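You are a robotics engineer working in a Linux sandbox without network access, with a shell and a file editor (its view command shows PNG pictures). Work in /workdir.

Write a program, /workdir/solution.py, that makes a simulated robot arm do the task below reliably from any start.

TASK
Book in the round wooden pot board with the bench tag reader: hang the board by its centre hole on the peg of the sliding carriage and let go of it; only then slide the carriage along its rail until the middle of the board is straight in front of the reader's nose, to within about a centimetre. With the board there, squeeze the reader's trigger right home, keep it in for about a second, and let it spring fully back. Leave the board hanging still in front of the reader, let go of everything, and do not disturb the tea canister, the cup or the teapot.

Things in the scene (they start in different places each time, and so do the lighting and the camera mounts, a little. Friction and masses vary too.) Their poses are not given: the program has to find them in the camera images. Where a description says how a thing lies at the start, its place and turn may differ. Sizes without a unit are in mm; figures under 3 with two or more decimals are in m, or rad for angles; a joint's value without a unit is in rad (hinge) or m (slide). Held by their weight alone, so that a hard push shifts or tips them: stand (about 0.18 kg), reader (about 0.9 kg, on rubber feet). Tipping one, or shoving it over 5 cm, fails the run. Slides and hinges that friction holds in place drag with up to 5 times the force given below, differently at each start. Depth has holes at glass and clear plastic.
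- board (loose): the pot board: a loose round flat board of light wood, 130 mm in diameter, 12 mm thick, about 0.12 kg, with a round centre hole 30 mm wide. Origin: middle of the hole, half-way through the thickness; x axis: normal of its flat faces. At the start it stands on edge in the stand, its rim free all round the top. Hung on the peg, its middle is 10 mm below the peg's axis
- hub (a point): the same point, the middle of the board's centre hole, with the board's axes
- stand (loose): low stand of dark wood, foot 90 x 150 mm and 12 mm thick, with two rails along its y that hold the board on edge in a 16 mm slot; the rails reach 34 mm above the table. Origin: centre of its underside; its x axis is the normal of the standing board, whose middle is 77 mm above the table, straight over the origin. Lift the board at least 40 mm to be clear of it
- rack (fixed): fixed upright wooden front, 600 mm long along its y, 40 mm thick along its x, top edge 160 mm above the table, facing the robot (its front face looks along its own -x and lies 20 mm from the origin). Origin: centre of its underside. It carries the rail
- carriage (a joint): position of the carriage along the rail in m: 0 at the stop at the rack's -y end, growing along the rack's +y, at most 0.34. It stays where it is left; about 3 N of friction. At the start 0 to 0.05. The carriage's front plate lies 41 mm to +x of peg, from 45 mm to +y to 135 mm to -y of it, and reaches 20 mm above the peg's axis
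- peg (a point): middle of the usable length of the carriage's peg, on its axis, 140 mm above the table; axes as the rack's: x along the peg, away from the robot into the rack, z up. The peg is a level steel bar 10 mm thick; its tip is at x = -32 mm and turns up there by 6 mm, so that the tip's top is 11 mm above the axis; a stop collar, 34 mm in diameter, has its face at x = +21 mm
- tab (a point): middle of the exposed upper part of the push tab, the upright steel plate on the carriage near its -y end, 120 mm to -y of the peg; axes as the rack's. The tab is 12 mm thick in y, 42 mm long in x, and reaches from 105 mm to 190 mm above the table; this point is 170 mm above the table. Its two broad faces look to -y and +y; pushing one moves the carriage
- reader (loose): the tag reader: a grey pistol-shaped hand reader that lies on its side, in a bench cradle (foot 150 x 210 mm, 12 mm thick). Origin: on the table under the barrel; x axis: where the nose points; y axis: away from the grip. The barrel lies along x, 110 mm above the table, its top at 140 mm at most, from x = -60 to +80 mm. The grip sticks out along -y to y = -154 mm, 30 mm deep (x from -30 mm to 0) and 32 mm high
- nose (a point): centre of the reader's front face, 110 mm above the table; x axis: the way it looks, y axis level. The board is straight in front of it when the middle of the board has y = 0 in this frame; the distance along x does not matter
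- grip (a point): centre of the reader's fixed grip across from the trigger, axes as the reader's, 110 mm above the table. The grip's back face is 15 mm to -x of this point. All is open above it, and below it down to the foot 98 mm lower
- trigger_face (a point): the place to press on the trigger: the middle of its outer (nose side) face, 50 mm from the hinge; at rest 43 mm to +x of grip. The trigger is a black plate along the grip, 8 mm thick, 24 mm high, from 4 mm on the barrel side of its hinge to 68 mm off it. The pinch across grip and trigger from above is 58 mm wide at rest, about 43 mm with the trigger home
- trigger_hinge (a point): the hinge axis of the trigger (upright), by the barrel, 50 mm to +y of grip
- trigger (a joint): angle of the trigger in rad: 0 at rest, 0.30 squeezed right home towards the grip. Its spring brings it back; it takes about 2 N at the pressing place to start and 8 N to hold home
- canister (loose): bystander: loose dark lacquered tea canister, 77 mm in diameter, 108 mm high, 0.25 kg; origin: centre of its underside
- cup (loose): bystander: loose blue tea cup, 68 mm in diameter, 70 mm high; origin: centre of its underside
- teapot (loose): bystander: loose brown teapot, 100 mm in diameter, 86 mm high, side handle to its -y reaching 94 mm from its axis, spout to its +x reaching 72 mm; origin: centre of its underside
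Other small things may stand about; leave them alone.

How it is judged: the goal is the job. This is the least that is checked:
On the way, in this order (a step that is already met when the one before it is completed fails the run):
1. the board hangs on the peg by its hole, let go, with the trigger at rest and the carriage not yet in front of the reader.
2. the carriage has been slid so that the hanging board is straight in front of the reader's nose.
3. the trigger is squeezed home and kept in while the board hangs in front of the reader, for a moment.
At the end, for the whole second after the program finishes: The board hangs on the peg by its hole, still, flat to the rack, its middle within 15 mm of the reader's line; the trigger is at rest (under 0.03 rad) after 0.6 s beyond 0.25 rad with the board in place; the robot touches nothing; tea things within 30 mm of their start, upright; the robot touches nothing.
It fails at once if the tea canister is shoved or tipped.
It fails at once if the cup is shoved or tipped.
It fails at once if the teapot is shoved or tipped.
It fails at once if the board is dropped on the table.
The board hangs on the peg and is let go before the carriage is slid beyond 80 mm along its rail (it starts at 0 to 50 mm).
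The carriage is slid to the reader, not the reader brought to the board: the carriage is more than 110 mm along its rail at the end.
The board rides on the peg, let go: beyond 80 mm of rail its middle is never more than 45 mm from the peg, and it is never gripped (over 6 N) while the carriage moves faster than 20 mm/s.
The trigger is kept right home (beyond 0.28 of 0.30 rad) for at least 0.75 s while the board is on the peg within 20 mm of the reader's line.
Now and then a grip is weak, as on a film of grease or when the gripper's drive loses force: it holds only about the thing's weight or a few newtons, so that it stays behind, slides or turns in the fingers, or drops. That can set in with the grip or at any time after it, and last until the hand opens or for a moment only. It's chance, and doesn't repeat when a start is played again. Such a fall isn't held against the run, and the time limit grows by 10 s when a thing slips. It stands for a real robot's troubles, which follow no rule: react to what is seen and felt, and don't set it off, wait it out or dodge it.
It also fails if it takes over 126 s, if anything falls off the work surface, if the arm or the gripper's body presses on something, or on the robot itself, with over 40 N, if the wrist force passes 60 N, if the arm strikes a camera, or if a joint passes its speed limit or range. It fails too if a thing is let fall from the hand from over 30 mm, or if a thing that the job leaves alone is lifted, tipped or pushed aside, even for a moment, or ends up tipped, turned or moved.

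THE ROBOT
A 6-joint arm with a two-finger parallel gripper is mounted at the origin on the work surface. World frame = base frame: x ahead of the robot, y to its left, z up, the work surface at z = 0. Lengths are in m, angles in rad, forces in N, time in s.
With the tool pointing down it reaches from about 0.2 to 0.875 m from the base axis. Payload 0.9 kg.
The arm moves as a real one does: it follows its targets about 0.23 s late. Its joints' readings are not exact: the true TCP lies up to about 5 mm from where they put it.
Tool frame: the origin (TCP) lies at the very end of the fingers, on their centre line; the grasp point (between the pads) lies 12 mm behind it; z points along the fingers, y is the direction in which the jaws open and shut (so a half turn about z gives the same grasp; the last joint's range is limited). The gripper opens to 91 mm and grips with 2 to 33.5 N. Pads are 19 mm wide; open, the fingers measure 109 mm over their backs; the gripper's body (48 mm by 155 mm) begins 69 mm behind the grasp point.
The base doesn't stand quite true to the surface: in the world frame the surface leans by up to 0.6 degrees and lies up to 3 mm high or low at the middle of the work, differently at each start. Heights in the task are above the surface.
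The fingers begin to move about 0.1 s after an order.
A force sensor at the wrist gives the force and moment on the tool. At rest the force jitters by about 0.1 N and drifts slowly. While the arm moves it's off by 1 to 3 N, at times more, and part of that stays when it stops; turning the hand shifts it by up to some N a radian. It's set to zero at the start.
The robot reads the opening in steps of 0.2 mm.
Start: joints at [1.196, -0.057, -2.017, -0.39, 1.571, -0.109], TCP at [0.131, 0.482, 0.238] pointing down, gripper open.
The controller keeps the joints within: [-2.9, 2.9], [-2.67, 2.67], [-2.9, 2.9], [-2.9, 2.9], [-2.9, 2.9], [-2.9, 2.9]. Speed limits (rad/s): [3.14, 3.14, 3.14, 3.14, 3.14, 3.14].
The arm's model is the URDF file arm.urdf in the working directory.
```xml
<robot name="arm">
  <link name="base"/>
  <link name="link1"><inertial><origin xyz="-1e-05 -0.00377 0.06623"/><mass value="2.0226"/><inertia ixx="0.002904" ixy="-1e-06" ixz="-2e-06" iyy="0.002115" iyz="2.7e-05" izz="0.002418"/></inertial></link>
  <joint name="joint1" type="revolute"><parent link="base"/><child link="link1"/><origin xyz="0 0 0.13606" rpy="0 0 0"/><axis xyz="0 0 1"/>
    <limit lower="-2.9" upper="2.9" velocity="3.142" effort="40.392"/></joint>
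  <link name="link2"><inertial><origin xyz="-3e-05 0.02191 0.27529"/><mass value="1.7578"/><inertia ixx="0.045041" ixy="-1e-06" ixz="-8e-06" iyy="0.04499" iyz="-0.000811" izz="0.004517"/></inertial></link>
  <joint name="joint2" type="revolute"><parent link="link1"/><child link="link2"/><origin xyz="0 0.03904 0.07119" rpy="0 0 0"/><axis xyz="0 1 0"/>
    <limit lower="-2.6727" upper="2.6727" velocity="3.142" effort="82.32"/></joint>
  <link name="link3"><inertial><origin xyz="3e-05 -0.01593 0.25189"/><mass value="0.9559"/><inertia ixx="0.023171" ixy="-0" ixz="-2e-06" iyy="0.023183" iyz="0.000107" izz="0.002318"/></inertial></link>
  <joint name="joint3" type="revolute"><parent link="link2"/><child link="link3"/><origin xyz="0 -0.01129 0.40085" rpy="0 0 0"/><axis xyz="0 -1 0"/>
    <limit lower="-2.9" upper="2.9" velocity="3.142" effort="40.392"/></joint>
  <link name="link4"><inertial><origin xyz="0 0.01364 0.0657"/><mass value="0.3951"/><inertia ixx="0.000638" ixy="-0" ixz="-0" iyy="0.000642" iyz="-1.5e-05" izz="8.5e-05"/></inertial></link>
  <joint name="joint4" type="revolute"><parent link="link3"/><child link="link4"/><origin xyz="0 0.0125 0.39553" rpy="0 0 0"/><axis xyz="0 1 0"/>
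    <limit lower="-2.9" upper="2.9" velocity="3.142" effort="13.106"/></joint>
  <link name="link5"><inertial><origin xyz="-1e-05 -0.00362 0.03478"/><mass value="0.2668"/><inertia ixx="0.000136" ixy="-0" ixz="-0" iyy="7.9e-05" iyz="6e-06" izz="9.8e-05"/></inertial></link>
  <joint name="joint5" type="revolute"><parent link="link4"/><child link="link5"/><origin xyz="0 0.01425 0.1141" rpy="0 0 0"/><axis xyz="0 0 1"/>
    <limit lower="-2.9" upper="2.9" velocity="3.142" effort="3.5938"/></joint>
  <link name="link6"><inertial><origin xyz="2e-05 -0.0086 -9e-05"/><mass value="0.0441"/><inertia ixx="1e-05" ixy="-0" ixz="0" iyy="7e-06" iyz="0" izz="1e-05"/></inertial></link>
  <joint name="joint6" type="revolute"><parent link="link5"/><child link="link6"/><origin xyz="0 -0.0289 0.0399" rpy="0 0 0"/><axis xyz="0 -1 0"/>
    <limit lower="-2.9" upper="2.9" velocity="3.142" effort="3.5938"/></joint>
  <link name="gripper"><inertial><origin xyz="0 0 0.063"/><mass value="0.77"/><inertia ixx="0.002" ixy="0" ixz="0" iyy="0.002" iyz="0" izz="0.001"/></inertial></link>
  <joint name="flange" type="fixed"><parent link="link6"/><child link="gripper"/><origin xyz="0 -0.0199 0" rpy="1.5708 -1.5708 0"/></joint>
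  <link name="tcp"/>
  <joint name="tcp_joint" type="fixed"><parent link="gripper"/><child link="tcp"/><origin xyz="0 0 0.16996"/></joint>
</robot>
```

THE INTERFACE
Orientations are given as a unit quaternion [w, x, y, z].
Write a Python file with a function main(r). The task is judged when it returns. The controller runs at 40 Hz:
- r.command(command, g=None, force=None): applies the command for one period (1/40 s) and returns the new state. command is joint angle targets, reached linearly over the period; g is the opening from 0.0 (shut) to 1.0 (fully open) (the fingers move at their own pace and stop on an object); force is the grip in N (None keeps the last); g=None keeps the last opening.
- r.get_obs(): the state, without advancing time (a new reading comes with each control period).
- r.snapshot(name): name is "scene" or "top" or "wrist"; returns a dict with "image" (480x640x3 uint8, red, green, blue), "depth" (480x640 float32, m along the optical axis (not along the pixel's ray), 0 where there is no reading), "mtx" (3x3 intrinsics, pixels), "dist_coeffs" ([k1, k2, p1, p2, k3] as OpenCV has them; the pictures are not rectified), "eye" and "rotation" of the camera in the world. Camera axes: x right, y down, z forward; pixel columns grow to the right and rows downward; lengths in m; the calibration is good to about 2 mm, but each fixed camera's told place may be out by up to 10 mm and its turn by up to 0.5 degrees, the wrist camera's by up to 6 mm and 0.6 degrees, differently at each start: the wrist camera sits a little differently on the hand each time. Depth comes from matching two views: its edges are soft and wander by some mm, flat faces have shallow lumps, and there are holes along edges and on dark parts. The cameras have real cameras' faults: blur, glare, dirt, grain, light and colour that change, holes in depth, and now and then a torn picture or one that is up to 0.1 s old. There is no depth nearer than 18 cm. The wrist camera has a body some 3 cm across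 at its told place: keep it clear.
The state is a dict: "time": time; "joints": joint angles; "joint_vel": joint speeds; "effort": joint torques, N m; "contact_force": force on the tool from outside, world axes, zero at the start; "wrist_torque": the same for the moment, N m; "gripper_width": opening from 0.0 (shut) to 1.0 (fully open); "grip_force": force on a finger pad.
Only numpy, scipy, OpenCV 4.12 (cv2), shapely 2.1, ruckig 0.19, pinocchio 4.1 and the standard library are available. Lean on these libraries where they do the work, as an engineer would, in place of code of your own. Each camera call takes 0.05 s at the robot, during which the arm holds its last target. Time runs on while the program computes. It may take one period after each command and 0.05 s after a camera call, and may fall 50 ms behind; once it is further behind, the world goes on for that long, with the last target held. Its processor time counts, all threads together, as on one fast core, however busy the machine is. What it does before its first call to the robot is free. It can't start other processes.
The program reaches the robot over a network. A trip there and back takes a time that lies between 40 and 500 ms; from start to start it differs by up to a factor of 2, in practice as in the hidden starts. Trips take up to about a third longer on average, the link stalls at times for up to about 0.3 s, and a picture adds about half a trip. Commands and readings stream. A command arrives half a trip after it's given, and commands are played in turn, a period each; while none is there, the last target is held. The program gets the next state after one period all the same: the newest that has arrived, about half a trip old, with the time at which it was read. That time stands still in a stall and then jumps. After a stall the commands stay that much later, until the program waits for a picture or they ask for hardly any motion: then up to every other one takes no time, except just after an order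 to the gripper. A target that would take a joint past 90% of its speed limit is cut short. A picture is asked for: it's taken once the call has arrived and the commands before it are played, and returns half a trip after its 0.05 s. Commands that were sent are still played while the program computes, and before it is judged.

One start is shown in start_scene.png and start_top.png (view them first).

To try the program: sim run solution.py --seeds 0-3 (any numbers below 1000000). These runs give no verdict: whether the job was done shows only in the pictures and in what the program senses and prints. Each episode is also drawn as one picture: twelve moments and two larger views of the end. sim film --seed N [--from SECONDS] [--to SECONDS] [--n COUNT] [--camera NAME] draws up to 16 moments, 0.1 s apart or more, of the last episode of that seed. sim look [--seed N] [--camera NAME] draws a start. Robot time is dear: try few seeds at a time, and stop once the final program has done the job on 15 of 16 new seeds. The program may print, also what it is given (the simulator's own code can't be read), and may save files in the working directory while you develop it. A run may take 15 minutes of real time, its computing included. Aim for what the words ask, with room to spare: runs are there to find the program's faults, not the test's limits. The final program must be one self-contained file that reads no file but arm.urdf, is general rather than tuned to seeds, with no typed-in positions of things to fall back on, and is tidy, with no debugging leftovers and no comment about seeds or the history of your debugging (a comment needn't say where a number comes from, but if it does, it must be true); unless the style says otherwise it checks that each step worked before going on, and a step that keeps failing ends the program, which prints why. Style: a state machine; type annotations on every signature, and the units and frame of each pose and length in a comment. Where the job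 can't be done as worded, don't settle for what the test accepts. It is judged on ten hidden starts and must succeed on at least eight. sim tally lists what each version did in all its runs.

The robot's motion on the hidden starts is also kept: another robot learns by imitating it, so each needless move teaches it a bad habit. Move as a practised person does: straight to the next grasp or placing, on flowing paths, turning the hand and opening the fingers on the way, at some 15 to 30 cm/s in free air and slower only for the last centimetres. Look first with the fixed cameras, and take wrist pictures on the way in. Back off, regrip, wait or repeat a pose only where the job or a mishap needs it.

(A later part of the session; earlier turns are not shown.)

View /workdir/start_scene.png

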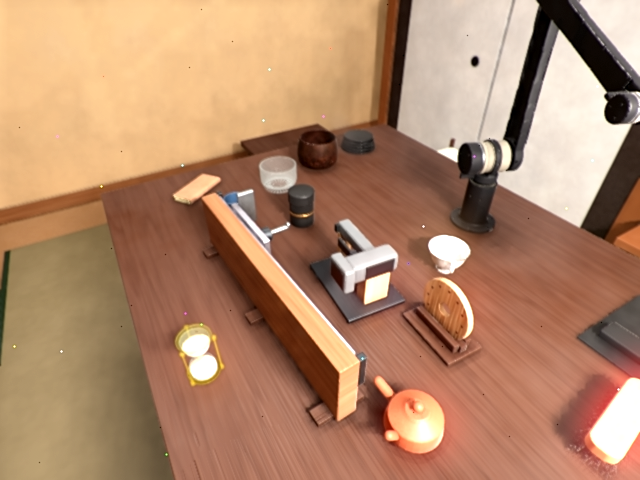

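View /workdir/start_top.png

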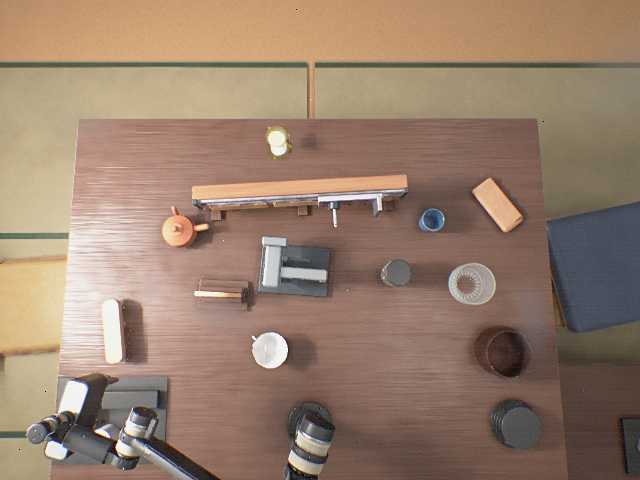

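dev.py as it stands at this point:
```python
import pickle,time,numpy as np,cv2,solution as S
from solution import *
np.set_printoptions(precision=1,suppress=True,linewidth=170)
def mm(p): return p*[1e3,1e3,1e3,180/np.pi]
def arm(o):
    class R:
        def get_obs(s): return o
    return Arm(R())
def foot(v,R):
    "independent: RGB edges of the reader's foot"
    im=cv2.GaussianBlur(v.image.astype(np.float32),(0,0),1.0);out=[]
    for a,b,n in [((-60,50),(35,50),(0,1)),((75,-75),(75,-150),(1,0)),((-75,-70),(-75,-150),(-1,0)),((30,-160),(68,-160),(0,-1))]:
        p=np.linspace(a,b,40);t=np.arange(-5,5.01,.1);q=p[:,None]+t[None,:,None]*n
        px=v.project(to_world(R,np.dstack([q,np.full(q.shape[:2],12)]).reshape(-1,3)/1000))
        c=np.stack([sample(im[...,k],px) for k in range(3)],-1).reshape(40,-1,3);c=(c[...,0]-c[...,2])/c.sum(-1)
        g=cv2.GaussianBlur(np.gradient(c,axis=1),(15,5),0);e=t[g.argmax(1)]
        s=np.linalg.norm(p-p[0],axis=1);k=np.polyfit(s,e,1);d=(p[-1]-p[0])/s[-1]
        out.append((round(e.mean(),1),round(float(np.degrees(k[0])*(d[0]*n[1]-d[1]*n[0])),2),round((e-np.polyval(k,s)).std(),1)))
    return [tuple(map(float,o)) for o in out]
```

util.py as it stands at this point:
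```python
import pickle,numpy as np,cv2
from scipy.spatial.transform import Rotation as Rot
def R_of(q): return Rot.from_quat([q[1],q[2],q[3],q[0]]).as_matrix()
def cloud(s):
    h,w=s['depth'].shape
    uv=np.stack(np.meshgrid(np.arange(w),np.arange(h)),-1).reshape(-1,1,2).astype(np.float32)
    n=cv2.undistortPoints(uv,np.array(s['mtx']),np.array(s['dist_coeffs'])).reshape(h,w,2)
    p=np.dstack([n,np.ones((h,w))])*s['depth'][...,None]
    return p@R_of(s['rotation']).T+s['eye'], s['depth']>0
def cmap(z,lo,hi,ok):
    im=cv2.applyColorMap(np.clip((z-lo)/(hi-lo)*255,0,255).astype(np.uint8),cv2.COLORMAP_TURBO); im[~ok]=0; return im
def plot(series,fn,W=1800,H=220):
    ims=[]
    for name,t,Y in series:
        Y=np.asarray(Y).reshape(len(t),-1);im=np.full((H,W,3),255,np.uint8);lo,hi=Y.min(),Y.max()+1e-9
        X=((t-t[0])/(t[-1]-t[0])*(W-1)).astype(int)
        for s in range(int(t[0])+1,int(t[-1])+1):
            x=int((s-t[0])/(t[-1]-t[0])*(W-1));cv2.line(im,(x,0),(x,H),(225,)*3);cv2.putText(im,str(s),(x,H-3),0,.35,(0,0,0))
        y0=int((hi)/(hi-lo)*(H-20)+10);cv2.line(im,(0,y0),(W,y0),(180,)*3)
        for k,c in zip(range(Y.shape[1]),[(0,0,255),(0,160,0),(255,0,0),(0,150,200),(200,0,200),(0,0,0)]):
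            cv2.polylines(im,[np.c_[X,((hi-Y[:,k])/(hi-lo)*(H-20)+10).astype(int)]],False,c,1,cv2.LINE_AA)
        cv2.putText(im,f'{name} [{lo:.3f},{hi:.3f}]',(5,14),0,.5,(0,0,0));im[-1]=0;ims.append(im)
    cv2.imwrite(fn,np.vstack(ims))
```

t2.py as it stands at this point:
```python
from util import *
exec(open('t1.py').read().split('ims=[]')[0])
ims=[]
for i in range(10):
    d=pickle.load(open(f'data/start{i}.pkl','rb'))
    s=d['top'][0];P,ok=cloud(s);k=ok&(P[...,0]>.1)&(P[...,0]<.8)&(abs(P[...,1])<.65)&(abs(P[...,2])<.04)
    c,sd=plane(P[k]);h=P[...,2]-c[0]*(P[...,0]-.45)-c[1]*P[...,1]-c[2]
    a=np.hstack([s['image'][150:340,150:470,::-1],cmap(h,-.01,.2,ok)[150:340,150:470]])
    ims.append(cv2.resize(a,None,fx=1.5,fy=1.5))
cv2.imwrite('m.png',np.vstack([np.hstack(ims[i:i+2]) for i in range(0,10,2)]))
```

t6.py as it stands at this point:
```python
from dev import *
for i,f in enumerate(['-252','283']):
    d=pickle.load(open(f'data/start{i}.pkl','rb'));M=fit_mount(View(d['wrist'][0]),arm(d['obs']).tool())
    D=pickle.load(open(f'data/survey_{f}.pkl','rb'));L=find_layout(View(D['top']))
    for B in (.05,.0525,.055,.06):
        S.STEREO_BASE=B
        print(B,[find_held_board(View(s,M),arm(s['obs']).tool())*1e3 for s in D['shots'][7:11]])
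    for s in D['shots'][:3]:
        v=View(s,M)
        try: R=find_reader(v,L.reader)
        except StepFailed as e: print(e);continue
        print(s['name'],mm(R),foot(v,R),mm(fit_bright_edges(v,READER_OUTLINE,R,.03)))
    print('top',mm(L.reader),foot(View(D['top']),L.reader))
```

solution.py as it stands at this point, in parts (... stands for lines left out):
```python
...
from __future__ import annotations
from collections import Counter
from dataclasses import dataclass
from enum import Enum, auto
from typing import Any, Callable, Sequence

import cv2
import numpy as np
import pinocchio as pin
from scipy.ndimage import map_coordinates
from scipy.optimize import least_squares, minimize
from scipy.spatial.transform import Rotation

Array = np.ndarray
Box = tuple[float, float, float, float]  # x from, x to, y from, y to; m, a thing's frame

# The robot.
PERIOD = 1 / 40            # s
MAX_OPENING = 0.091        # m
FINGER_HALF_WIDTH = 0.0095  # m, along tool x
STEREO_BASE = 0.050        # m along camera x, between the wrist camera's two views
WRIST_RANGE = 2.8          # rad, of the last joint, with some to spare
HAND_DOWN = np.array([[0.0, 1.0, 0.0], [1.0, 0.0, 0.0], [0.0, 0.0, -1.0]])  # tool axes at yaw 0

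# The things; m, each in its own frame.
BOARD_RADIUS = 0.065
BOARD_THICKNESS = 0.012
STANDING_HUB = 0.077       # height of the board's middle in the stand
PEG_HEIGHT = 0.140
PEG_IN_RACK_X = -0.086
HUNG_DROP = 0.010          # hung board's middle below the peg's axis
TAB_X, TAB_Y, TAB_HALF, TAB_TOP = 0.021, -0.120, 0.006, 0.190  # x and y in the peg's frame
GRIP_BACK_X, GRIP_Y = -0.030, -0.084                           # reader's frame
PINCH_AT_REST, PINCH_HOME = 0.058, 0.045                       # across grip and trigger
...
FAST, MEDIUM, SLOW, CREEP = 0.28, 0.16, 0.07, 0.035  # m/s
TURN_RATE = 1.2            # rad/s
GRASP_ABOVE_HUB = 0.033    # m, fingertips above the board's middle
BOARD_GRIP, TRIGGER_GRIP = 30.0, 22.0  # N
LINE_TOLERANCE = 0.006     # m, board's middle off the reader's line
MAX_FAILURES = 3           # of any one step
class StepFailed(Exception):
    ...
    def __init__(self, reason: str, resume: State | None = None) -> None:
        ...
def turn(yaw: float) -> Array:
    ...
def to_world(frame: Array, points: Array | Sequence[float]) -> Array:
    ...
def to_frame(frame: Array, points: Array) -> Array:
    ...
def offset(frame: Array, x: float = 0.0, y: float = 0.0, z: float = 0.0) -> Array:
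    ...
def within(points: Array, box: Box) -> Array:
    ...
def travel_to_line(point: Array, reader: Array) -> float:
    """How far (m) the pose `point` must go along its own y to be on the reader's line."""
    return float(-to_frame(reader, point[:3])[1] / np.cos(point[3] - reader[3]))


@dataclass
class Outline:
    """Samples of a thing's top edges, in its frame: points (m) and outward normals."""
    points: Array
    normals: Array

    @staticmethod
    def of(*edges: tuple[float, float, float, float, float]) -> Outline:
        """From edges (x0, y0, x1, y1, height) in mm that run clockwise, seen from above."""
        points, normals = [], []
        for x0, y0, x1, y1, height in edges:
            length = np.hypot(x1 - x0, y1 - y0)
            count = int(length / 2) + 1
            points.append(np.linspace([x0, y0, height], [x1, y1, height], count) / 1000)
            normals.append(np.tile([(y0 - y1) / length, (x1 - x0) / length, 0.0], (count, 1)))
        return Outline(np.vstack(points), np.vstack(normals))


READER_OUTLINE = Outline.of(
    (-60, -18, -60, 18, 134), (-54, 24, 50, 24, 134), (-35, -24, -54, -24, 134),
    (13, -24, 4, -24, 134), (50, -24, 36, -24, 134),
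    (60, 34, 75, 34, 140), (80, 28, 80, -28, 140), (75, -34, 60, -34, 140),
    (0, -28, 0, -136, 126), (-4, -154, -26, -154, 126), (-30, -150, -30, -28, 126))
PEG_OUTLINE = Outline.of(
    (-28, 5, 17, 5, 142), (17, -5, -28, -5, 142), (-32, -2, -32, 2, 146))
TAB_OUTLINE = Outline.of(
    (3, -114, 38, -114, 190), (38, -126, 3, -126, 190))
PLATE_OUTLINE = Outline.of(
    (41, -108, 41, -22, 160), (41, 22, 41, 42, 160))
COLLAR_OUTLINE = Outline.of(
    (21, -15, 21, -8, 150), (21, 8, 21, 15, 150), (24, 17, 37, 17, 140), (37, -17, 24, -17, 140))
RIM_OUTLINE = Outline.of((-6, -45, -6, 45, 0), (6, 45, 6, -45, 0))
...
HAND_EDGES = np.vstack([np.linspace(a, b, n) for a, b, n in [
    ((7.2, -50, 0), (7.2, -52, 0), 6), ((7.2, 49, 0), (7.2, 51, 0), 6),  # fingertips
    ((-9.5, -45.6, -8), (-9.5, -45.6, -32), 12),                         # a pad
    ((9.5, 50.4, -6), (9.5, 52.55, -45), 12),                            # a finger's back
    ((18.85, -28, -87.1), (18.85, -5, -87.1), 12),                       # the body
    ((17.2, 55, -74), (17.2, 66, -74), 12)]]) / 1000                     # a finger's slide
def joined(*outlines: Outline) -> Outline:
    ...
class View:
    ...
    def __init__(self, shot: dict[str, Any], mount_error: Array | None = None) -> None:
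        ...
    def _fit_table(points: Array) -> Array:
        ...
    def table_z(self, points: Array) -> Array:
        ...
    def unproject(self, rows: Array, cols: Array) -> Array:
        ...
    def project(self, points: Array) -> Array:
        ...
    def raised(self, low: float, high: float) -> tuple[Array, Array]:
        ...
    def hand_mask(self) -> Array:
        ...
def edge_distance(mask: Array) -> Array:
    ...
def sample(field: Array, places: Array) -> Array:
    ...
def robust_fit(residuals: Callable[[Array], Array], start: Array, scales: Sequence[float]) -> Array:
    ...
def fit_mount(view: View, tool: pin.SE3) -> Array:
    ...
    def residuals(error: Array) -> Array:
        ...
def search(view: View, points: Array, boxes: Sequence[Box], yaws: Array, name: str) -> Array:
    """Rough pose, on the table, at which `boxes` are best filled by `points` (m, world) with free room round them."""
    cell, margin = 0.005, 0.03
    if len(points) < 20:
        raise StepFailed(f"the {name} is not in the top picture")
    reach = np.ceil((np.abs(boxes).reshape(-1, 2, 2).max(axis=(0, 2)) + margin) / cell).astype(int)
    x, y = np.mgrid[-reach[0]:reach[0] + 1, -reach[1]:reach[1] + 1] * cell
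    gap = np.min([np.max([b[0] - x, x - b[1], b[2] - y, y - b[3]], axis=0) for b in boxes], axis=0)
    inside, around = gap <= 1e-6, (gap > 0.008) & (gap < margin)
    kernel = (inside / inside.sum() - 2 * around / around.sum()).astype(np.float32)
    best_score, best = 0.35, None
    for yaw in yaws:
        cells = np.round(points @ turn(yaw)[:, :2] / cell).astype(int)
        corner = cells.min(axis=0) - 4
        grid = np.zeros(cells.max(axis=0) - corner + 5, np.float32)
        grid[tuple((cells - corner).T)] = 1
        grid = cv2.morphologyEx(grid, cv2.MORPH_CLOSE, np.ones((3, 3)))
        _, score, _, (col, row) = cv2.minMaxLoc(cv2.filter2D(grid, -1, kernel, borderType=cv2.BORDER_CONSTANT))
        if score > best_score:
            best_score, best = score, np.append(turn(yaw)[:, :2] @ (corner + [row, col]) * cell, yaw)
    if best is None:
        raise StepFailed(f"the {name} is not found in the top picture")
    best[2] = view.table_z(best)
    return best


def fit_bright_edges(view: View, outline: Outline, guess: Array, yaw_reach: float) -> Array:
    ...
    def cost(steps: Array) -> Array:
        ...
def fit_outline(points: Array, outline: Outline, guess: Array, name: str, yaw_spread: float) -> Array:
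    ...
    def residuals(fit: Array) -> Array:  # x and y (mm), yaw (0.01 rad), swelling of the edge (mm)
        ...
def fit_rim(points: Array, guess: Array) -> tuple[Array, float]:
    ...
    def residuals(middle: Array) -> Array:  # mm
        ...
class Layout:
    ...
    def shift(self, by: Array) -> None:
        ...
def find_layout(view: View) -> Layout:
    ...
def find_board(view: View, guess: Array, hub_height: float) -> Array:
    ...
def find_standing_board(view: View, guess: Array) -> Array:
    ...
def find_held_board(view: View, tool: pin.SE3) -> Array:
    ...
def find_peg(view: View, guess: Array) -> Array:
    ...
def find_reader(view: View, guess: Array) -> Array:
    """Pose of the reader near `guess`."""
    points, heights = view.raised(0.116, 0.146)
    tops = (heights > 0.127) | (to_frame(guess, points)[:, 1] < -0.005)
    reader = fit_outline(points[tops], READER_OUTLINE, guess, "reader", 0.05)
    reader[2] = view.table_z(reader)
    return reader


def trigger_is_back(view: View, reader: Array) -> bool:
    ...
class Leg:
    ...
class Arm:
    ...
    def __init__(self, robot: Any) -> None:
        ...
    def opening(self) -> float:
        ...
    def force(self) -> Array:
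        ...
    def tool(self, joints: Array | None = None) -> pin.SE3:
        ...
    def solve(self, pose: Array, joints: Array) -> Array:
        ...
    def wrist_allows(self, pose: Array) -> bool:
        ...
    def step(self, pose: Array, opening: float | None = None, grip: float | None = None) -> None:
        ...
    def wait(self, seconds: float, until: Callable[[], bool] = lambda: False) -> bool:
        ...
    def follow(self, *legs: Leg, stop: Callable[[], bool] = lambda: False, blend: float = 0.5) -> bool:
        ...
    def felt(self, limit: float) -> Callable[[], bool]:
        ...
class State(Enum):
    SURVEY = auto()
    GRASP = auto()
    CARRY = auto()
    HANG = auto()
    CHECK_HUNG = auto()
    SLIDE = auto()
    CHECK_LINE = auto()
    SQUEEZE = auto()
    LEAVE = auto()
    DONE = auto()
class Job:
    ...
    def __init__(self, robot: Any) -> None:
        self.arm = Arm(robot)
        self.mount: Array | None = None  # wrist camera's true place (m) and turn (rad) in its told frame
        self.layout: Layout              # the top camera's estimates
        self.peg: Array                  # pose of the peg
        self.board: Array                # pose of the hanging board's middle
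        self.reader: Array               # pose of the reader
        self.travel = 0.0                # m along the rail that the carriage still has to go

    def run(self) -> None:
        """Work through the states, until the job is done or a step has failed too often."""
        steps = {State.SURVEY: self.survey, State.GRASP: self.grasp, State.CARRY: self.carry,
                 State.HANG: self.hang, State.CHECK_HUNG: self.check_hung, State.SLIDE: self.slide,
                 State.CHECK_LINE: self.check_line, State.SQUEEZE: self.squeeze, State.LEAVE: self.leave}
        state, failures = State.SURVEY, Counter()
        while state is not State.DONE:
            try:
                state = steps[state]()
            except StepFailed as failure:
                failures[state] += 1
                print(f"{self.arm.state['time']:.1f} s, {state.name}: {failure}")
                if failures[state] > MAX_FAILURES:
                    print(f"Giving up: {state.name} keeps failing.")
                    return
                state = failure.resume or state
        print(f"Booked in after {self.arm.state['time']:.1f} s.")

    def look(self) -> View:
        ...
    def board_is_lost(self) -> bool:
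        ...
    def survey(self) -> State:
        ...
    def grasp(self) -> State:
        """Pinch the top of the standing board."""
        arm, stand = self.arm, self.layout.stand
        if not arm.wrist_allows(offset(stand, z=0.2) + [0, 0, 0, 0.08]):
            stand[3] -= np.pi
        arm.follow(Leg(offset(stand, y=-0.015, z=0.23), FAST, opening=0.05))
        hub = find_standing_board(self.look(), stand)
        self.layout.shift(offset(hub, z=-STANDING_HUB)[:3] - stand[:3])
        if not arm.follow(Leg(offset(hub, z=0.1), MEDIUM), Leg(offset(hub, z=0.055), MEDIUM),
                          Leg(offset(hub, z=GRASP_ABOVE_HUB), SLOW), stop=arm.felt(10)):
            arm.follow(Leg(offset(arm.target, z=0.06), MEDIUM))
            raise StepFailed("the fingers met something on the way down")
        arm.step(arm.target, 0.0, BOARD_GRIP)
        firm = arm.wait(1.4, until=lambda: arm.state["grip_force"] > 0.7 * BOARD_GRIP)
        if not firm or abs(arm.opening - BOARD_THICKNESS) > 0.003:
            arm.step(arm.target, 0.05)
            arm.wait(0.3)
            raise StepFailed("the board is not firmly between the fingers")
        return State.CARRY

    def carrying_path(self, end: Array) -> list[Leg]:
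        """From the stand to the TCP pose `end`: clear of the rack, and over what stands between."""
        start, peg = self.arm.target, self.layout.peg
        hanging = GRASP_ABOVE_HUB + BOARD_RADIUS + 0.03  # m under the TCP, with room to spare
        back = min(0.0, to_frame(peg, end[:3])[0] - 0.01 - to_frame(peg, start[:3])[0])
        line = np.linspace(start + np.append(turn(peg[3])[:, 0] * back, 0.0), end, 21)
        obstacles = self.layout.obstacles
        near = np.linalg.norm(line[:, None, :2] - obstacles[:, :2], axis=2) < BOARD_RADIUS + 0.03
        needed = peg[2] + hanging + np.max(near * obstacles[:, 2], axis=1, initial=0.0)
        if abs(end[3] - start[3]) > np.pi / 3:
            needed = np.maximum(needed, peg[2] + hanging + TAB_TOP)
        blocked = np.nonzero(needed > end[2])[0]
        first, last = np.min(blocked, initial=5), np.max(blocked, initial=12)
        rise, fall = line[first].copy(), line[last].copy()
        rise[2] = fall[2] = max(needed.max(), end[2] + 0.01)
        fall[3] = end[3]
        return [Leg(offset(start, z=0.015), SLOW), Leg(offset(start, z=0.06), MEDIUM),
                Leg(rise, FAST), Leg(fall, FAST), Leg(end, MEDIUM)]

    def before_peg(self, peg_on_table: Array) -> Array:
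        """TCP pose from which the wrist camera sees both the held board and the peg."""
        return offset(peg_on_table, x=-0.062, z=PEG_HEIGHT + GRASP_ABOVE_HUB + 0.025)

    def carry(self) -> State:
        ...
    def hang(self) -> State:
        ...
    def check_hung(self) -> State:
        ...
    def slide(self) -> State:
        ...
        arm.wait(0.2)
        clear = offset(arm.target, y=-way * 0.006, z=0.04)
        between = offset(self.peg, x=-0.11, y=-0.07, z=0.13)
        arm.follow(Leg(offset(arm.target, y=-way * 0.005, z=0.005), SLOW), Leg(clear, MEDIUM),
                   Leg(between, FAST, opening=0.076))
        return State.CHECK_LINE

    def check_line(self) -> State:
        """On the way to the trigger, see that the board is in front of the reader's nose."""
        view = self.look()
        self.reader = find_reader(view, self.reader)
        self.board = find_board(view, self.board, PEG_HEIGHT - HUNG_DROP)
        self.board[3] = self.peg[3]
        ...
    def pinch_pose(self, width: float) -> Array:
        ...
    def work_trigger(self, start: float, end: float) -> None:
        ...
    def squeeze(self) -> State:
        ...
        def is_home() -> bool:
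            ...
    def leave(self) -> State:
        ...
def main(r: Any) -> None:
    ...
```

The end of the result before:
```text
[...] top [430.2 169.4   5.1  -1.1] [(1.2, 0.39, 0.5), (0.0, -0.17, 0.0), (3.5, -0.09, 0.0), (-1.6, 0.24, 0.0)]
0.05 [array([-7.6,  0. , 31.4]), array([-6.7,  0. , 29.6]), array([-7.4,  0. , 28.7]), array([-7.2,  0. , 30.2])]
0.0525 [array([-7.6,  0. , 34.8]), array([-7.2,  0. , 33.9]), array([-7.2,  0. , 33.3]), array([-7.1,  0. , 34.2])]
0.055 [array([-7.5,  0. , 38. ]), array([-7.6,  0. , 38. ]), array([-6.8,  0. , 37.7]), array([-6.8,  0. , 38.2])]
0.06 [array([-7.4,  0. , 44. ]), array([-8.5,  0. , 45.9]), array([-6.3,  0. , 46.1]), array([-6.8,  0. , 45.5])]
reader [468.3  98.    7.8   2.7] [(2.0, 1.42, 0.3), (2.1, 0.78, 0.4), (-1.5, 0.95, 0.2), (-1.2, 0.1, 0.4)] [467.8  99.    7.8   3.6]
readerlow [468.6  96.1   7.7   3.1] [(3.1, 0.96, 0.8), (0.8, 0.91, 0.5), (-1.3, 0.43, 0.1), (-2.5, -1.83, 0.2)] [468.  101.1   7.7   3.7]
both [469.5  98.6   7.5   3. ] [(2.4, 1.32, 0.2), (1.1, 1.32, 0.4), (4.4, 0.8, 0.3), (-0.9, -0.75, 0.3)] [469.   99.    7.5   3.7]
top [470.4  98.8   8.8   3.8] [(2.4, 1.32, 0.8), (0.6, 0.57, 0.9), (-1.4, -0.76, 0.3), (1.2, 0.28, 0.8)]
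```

```bash
cd /workdir; sed -i 's/^STEREO_BASE = 0.050/STEREO_BASE = 0.055/' solution.py; cat > t7.py <<'E'
from dev import *
from util import cmap
ims=[];ims2=[]
for i,f in enumerate(['-252','283']):
    d=pickle.load(open(f'data/start{i}.pkl','rb'));M=fit_mount(View(d['wrist'][0]),arm(d['obs']).tool())
    D=pickle.load(open(f'data/survey_{f}.pkl','rb'));L=find_layout(View(D['top']))
    for s in D['shots'][0:3:2]:
        v=View(s,M);R=find_reader(v,L.reader);R[3]+=np.radians([.5,1.0][i])
        p,h=v.raised(.09,.15);q=to_frame(R,p)[:,:2];ij=np.round(q*3500+[300,640]).astype(int);k=((ij>1)&(ij<[648,798])).all(1)
        H=np.zeros((800,650))
        for a in (-1,0,1):
            for b in (-1,0,1): np.maximum.at(H,(799-ij[k,1]+a,ij[k,0]+b),h[k])
        im=cmap(H,.1,.145,H>0)
        for x,y in np.round(READER_OUTLINE.points[:,:2]*3500+[300,640]).astype(int): cv2.circle(im,(x,799-y),1,(255,255,255),-1)
        ims.append(im)
    s=D['shots'][10];v=View(s,M);T=arm(s['obs']).tool();c=find_held_board(v,T);a=np.linspace(0,1.9,40)
    im=cv2.resize(s['image'][...,::-1],None,fx=4,fy=4,interpolation=cv2.INTER_CUBIC)
    for y in (-.006,.006):
        P=c+np.c_[.065*np.cos(a),np.full(40,y),-.065*np.sin(a)]
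        for r,cc in np.round(v.project(P@T.rotation.T+T.translation).T*4+1.5).astype(int): cv2.circle(im,(cc,r),2,(255,0,0),-1)
    ims2.append(im[560:1360,880:1530])
cv2.imwrite('m.png',np.vstack([np.hstack([ims[0],ims[1],ims2[0]]),np.hstack([ims[2],ims[3],ims2[1]])]))
E
python3 t7.py
```

View /workdir/m.png

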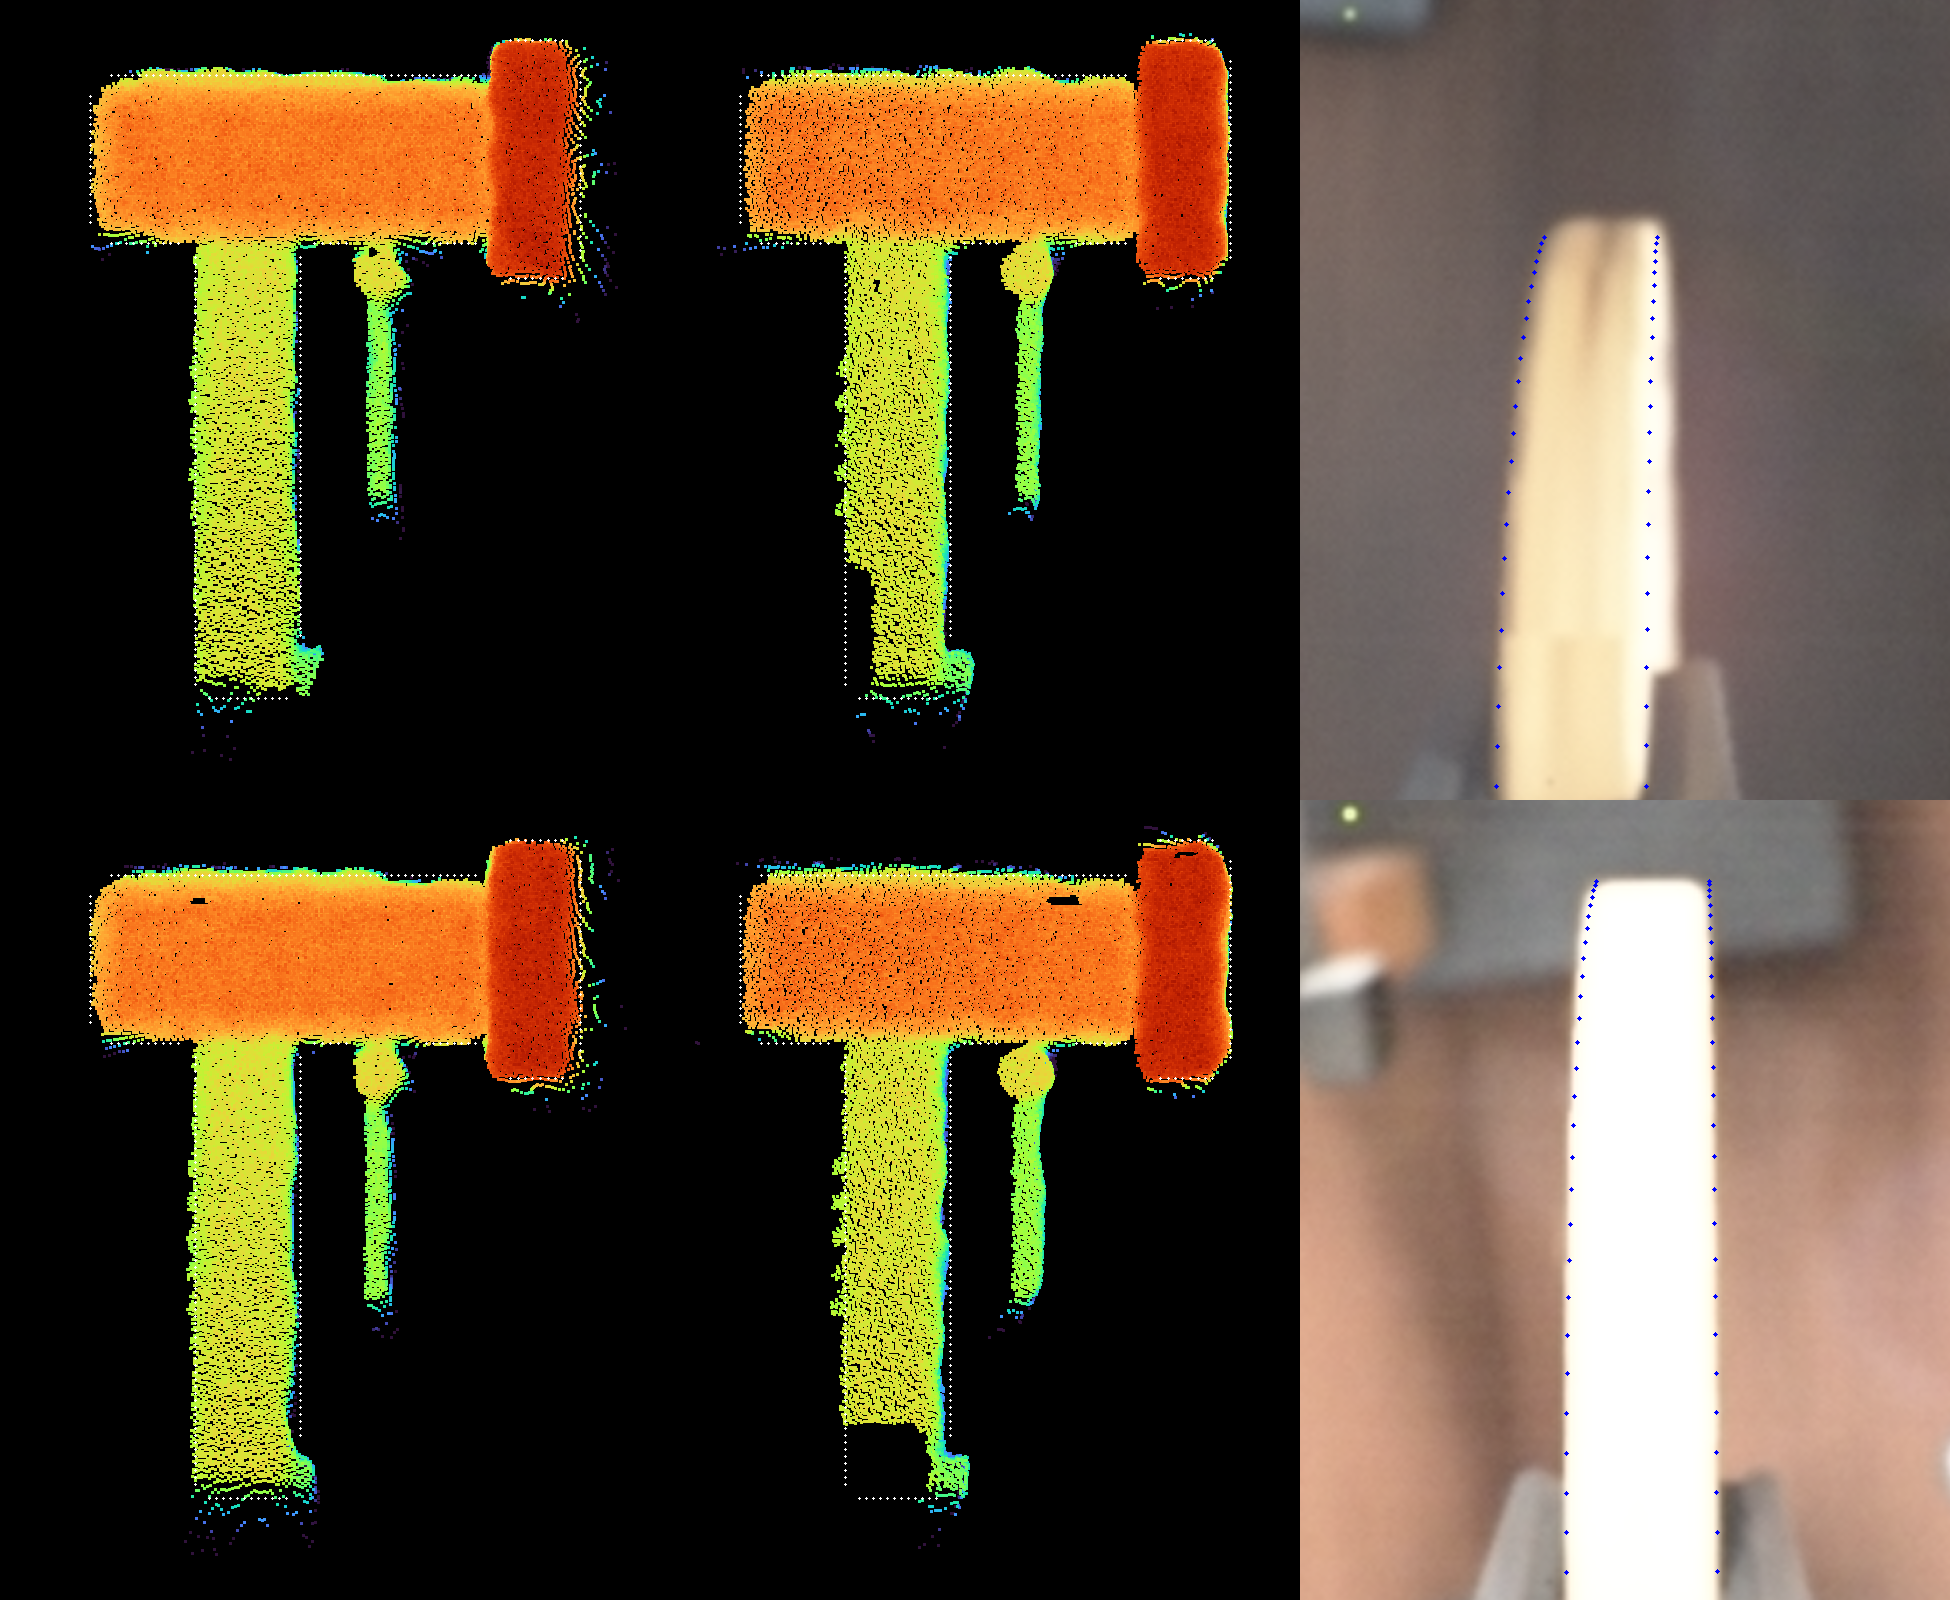

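```bash
cd /workdir; python3 - <<'E'
s=open('solution.py').read()
def rep(a,b):
    global s
    assert s.count(a)==1,(a,s.count(a)); s=s.replace(a,b)
rep("(-54, 24, 50, 24, 134), (-35, -24, -54, -24, 134),\n    (13,","(-44, 25, 20, 25, 134), (28, 23.5, 50, 23.5, 134),\n    (-35, -24, -54, -24, 134), (13,")
rep("    tops = (heights > 0.127) | (to_frame(guess, points)[:, 1] < -0.005)\n    reader = fit_outline(points[tops],","    reader = fit_outline(points,")
rep("points, heights = view.raised(0.116, 0.146)","points, _ = view.raised(0.116, 0.146)")
rep("""        _, score, _, (col, row) = cv2.minMaxLoc(cv2.filter2D(grid, -1, kernel, borderType=cv2.BORDER_CONSTANT))""","""        _, score, _, (col, row) = cv2.minMaxLoc(fftconvolve(grid, kernel[::-1, ::-1], mode="same"))""")
rep("from scipy.spatial","from scipy.signal import fftconvolve\nfrom scipy.spatial")
rep("""        self.travel = 0.0 ""","""        self.grasp_height = GRASP_ABOVE_HUB  # m, fingertips above the held board's middle
        self.travel = 0.0 """)
rep("""        if not arm.follow(Leg(offset(hub, z=0.1), MEDIUM), Leg(offset(hub, z=0.055), MEDIUM),
                          Leg(offset(hub, z=GRASP_ABOVE_HUB), SLOW), stop""","""        tab = to_frame(hub, to_world(self.layout.peg, [[TAB_X, TAB_Y, 0.0]]))
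        tab_under_hand = within(tab, (-0.115, 0.115, -0.06, 0.06))[0]
        self.grasp_height = GRASP_ABOVE_HUB + (0.013 if tab_under_hand else 0.0)
        if not arm.follow(Leg(offset(hub, z=0.1), MEDIUM), Leg(offset(hub, z=0.055), MEDIUM),
                          Leg(offset(hub, z=self.grasp_height), SLOW), stop""")
rep("hanging = GRASP_ABOVE_HUB +","hanging = self.grasp_height +")
rep("z=PEG_HEIGHT + GRASP_ABOVE_HUB + 0.025","z=PEG_HEIGHT + self.grasp_height + 0.025")
open('solution.py','w').write(s)
E
python3 t5.py | tail -26; python3 t6.py | grep -v '^0'
cat > rec.py <<'E'
import sys,pickle,os; sys.path.insert(0,'/workdir')
import numpy as np, solution as S
class Rec:
    def __init__(s,r): s.r=r; s.log=[]; s.shots=[]; s.ev=[]
    def get_obs(s): return s.r.get_obs()
    def command(s,q,g=None,force=None):
        o=s.r.command(q,g=g,force=force); s.log.append((np.array(q),g,o)); return o
    def snapshot(s,n):
        d=s.r.snapshot(n); s.shots.append(dict(d,name=n,obs=s.r.get_obs(),k=len(s.log))); return d
def main(r,patch=None):
    R=Rec(r); J=S.Job(R)
    if patch: patch(J)
    for n in 'survey grasp carry hang check_hung slide check_line squeeze leave'.split():
        def w(f=getattr(J,n),n=n):
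            t=J.arm.state['time']; k=len(R.log)
            try: return f()
            finally:
                R.ev.append((n,t,k,{a:np.copy(getattr(J,a)) for a in ('peg','board','reader','travel','mount') if hasattr(J,a)}))
        setattr(J,n,w)
    try: J.run()
    finally:
        print(' '.join(f'{e[0]}@{e[1]:.1f}' for e in R.ev))
        for e in R.ev:
            if e[0] in('hang','check_line'): print(e[0],'travel %.1f'%(e[3]['travel']*1e3))
        R.snapshot('scene'); R.snapshot('top')
        e=R.shots[0]['eye']; fn='data/run_%d_%d.pkl'%(e[0]*1e4,e[2]*1e4); print(fn)
        pickle.dump(dict(log=R.log,shots=R.shots,ev=R.ev),open(fn,'wb'))
E
sim run rec.py --seeds 0-1
```

```text
9 [416.5 345.5   3.8 -24. ] [605.3 -10.4   3.6   1.4] [475.5 127.5   4.4   7.2] 153.8 [-1.6 -0.5  2.7] 0.57 0.04
9 [414.5 338.    3.9 -30. ] [605.4 -10.7   3.6   1.4] [475.1 127.5   4.4   7.4] 154.7 [-1.6 -0.5  2.7] 0.38 0.04
top [ 503.5 -252.     1.6   30. ] [619.3 -52.2   1.3   3.1] [429.9 169.2   5.1  -0.9] 0.2188591562116038
reader [440.3 158.5   5.4  -2.6] True 0.11
0.0
both [441.3 158.7   4.7  -2.5] True 0.04
tab [629.2 -68.4 144.4   3.1] 0.21982431769229327 0.03
peg [628.3 -68.1 144.5   3.1] 0.21948716741796262 0.03
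board [ 515.1 -272.    80.7   26.1] 4.94887554855971 0.03
boardlow [ 514.7 -272.4   80.9   25.6] 4.902471750557165 0.03
grasp [-23.9   0.   31.6] [ 504.  -252.   111.6   26. ] 0.01
lifted [-23.6   0.   32. ] [ 504.  -252.   271.6   26. ] 0.01
held_hi [628.6 -68.2 144.8   3.1] 0.21964907992440533 held_hi [-23.9   0.   31.5] [551.  -55.1 221.4   3. ] 0.04
held [627.7 -68.2 144.6   3.1] 0.2196572662834187 held [-24.1   0.   31.7] [551.  -55.1 177.4   3. ] 0.03
top [462.2 275.9  10.1 -24. ] [584.1 -99.5   7.2  -3.6] [470.2  98.7   8.8   4. ] 0.20742553088771548
reader [468.6  98.4   7.8   2.5] True 0.04
0.0
both [469.4  99.3   7.5   3.1] True 0.03
tab [ 580.1 -101.9  147.    -3.7] 0.20824967166007255 0.03
peg [ 579.3 -102.1  146.7   -3.3] 0.2083068442832159 0.03
board [459.2 281.7  84.8 -22.9] 8.801528137825542 0.03
boardlow [458.7 281.1  84.5 -22.5] 8.431781184450172 0.03
grasp [-7.5  0.  38. ] [468.  284.  120.4 -26. ] 0.01
lifted [-7.6  0.  38. ] [468.  284.  280.4 -26. ] 0.01
held_hi [ 579.3 -102.9  146.8   -3.7] 0.2091939706835987 held_hi [-6.8  0.  37.7] [517.8 -91.4 227.4  -4. ] 0.04
held [ 578.5 -102.2  146.7   -3.7] 0.2084477830083529 held [-6.8  0.  38.2] [517.8 -91.4 183.4  -4. ] 0.03
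reader [440.3 158.5   5.4  -2.6] [(-1.1, 0.63, 0.2), (1.3, 0.22, 0.2), (0.5, 0.21, 0.3), (-1.1, 1.21, 0.3)] [440.6 156.8   5.4  -1.3]
readerlow [440.  156.6   5.1  -2.6] [(-0.1, 0.75, 0.1), (1.1, 0.29, 0.2), (-0.1, 0.4, 0.2), (-3.0, 1.1, 0.2)] [439.5 154.    5.1  -0.4]
both [441.3 158.7   4.7  -2.5] [(-0.8, 0.73, 0.1), (1.4, 0.13, 0.2), (1.3, 0.53, 0.2), (-0.9, 0.58, 0.4)] [442.8 156.3   4.7  -0.5]
top [429.9 169.2   5.1  -0.9] [(1.5, 0.23, 0.5), (-0.0, -0.31, 0.0), (3.5, -0.23, 0.0), (-1.7, 0.07, 0.0)]
reader [468.6  98.4   7.8   2.5] [(1.6, 1.6, 0.3), (2.2, 0.99, 0.4), (-1.5, 1.15, 0.2), (-1.0, 0.54, 0.5)] [467.7  98.2   7.8   3.8]
readerlow [468.7  95.9   7.7   3. ] [(3.2, 0.89, 0.8), (0.7, 0.98, 0.5), (-1.2, 0.44, 0.1), (-2.6, -1.61, 0.3)] [468.  100.6   7.7   3.9]
both [469.4  99.3   7.5   3.1] [(1.7, 1.27, 0.2), (1.1, 1.2, 0.4), (4.4, 0.69, 0.3), (-0.2, -0.75, 0.3)] [468.9  98.2   7.5   4. ]
top [470.2  98.7   8.8   4. ] [(2.5, 1.22, 0.8), (0.6, 0.47, 0.9), (-1.3, -0.86, 0.2), (1.3, 0.18, 0.8)]
seed 0: ran (36.72 s, 0.24 s of it while the program computed)
  peaks (forces smoothed over 0.04 s; joint_speed as a share of its limit): {'wrist_N': 12.8, 'joint_speed': 0.25}
  printed:
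    19.3 s, CHECK_LINE: the board is 13 mm off the reader's line
    24.4 s, CHECK_LINE: the board is 12 mm off the reader's line
    29.5 s, CHECK_LINE: the board is 10 mm off the reader's line
    34.4 s, CHECK_LINE: the board is 11 mm off the reader's line
    Giving up: CHECK_LINE keeps failing.
    survey@0.0 grasp@0.0 carry@5.5 hang@8.5 check_hung@12.1 slide@14.1 check_line@18.6 slide@19.3 check_line@23.5 slide@24.4 check_line@28.7 slide@29.5 check_line@33.8
    hang travel 207.4
    check_line travel 13.4
    check_line travel 11.9
    check_line travel 10.5
    check_line travel 11.3
    data/run_3546_12527.pkl
seed 1: ran (37.44 s, 0.25 s of it while the program computed)
  peaks (forces smoothed over 0.04 s; joint_speed as a share of its limit): {'wrist_N': 17.16, 'joint_speed': 0.39}
  printed:
    20.1 s, CHECK_LINE: the board is 17 mm off the reader's line
    25.1 s, CHECK_LINE: the board is 13 mm off the reader's line
    30.1 s, CHECK_LINE: the board is 14 mm off the reader's line
    35.1 s, CHECK_LINE: the board is 14 mm off the reader's line
    Giving up: CHECK_LINE keeps failing.
    survey@0.0 grasp@0.0 carry@7.2 hang@9.2 check_hung@12.9 slide@14.8 check_line@19.4 slide@20.1 check_line@24.4 slide@25.1 check_line@29.4 slide@30.1 check_line@34.4
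    hang travel 218.9
    check_line travel 17.2
    check_line travel 13.1
    check_line travel 13.6
    check_line travel 13.5
    data/run_3425_12693.pkl
seed 0 drawn, picture: /workdir/pics/film_14_0.png
seed 1 drawn, picture: /workdir/pics/film_14_1.png
2 run
```

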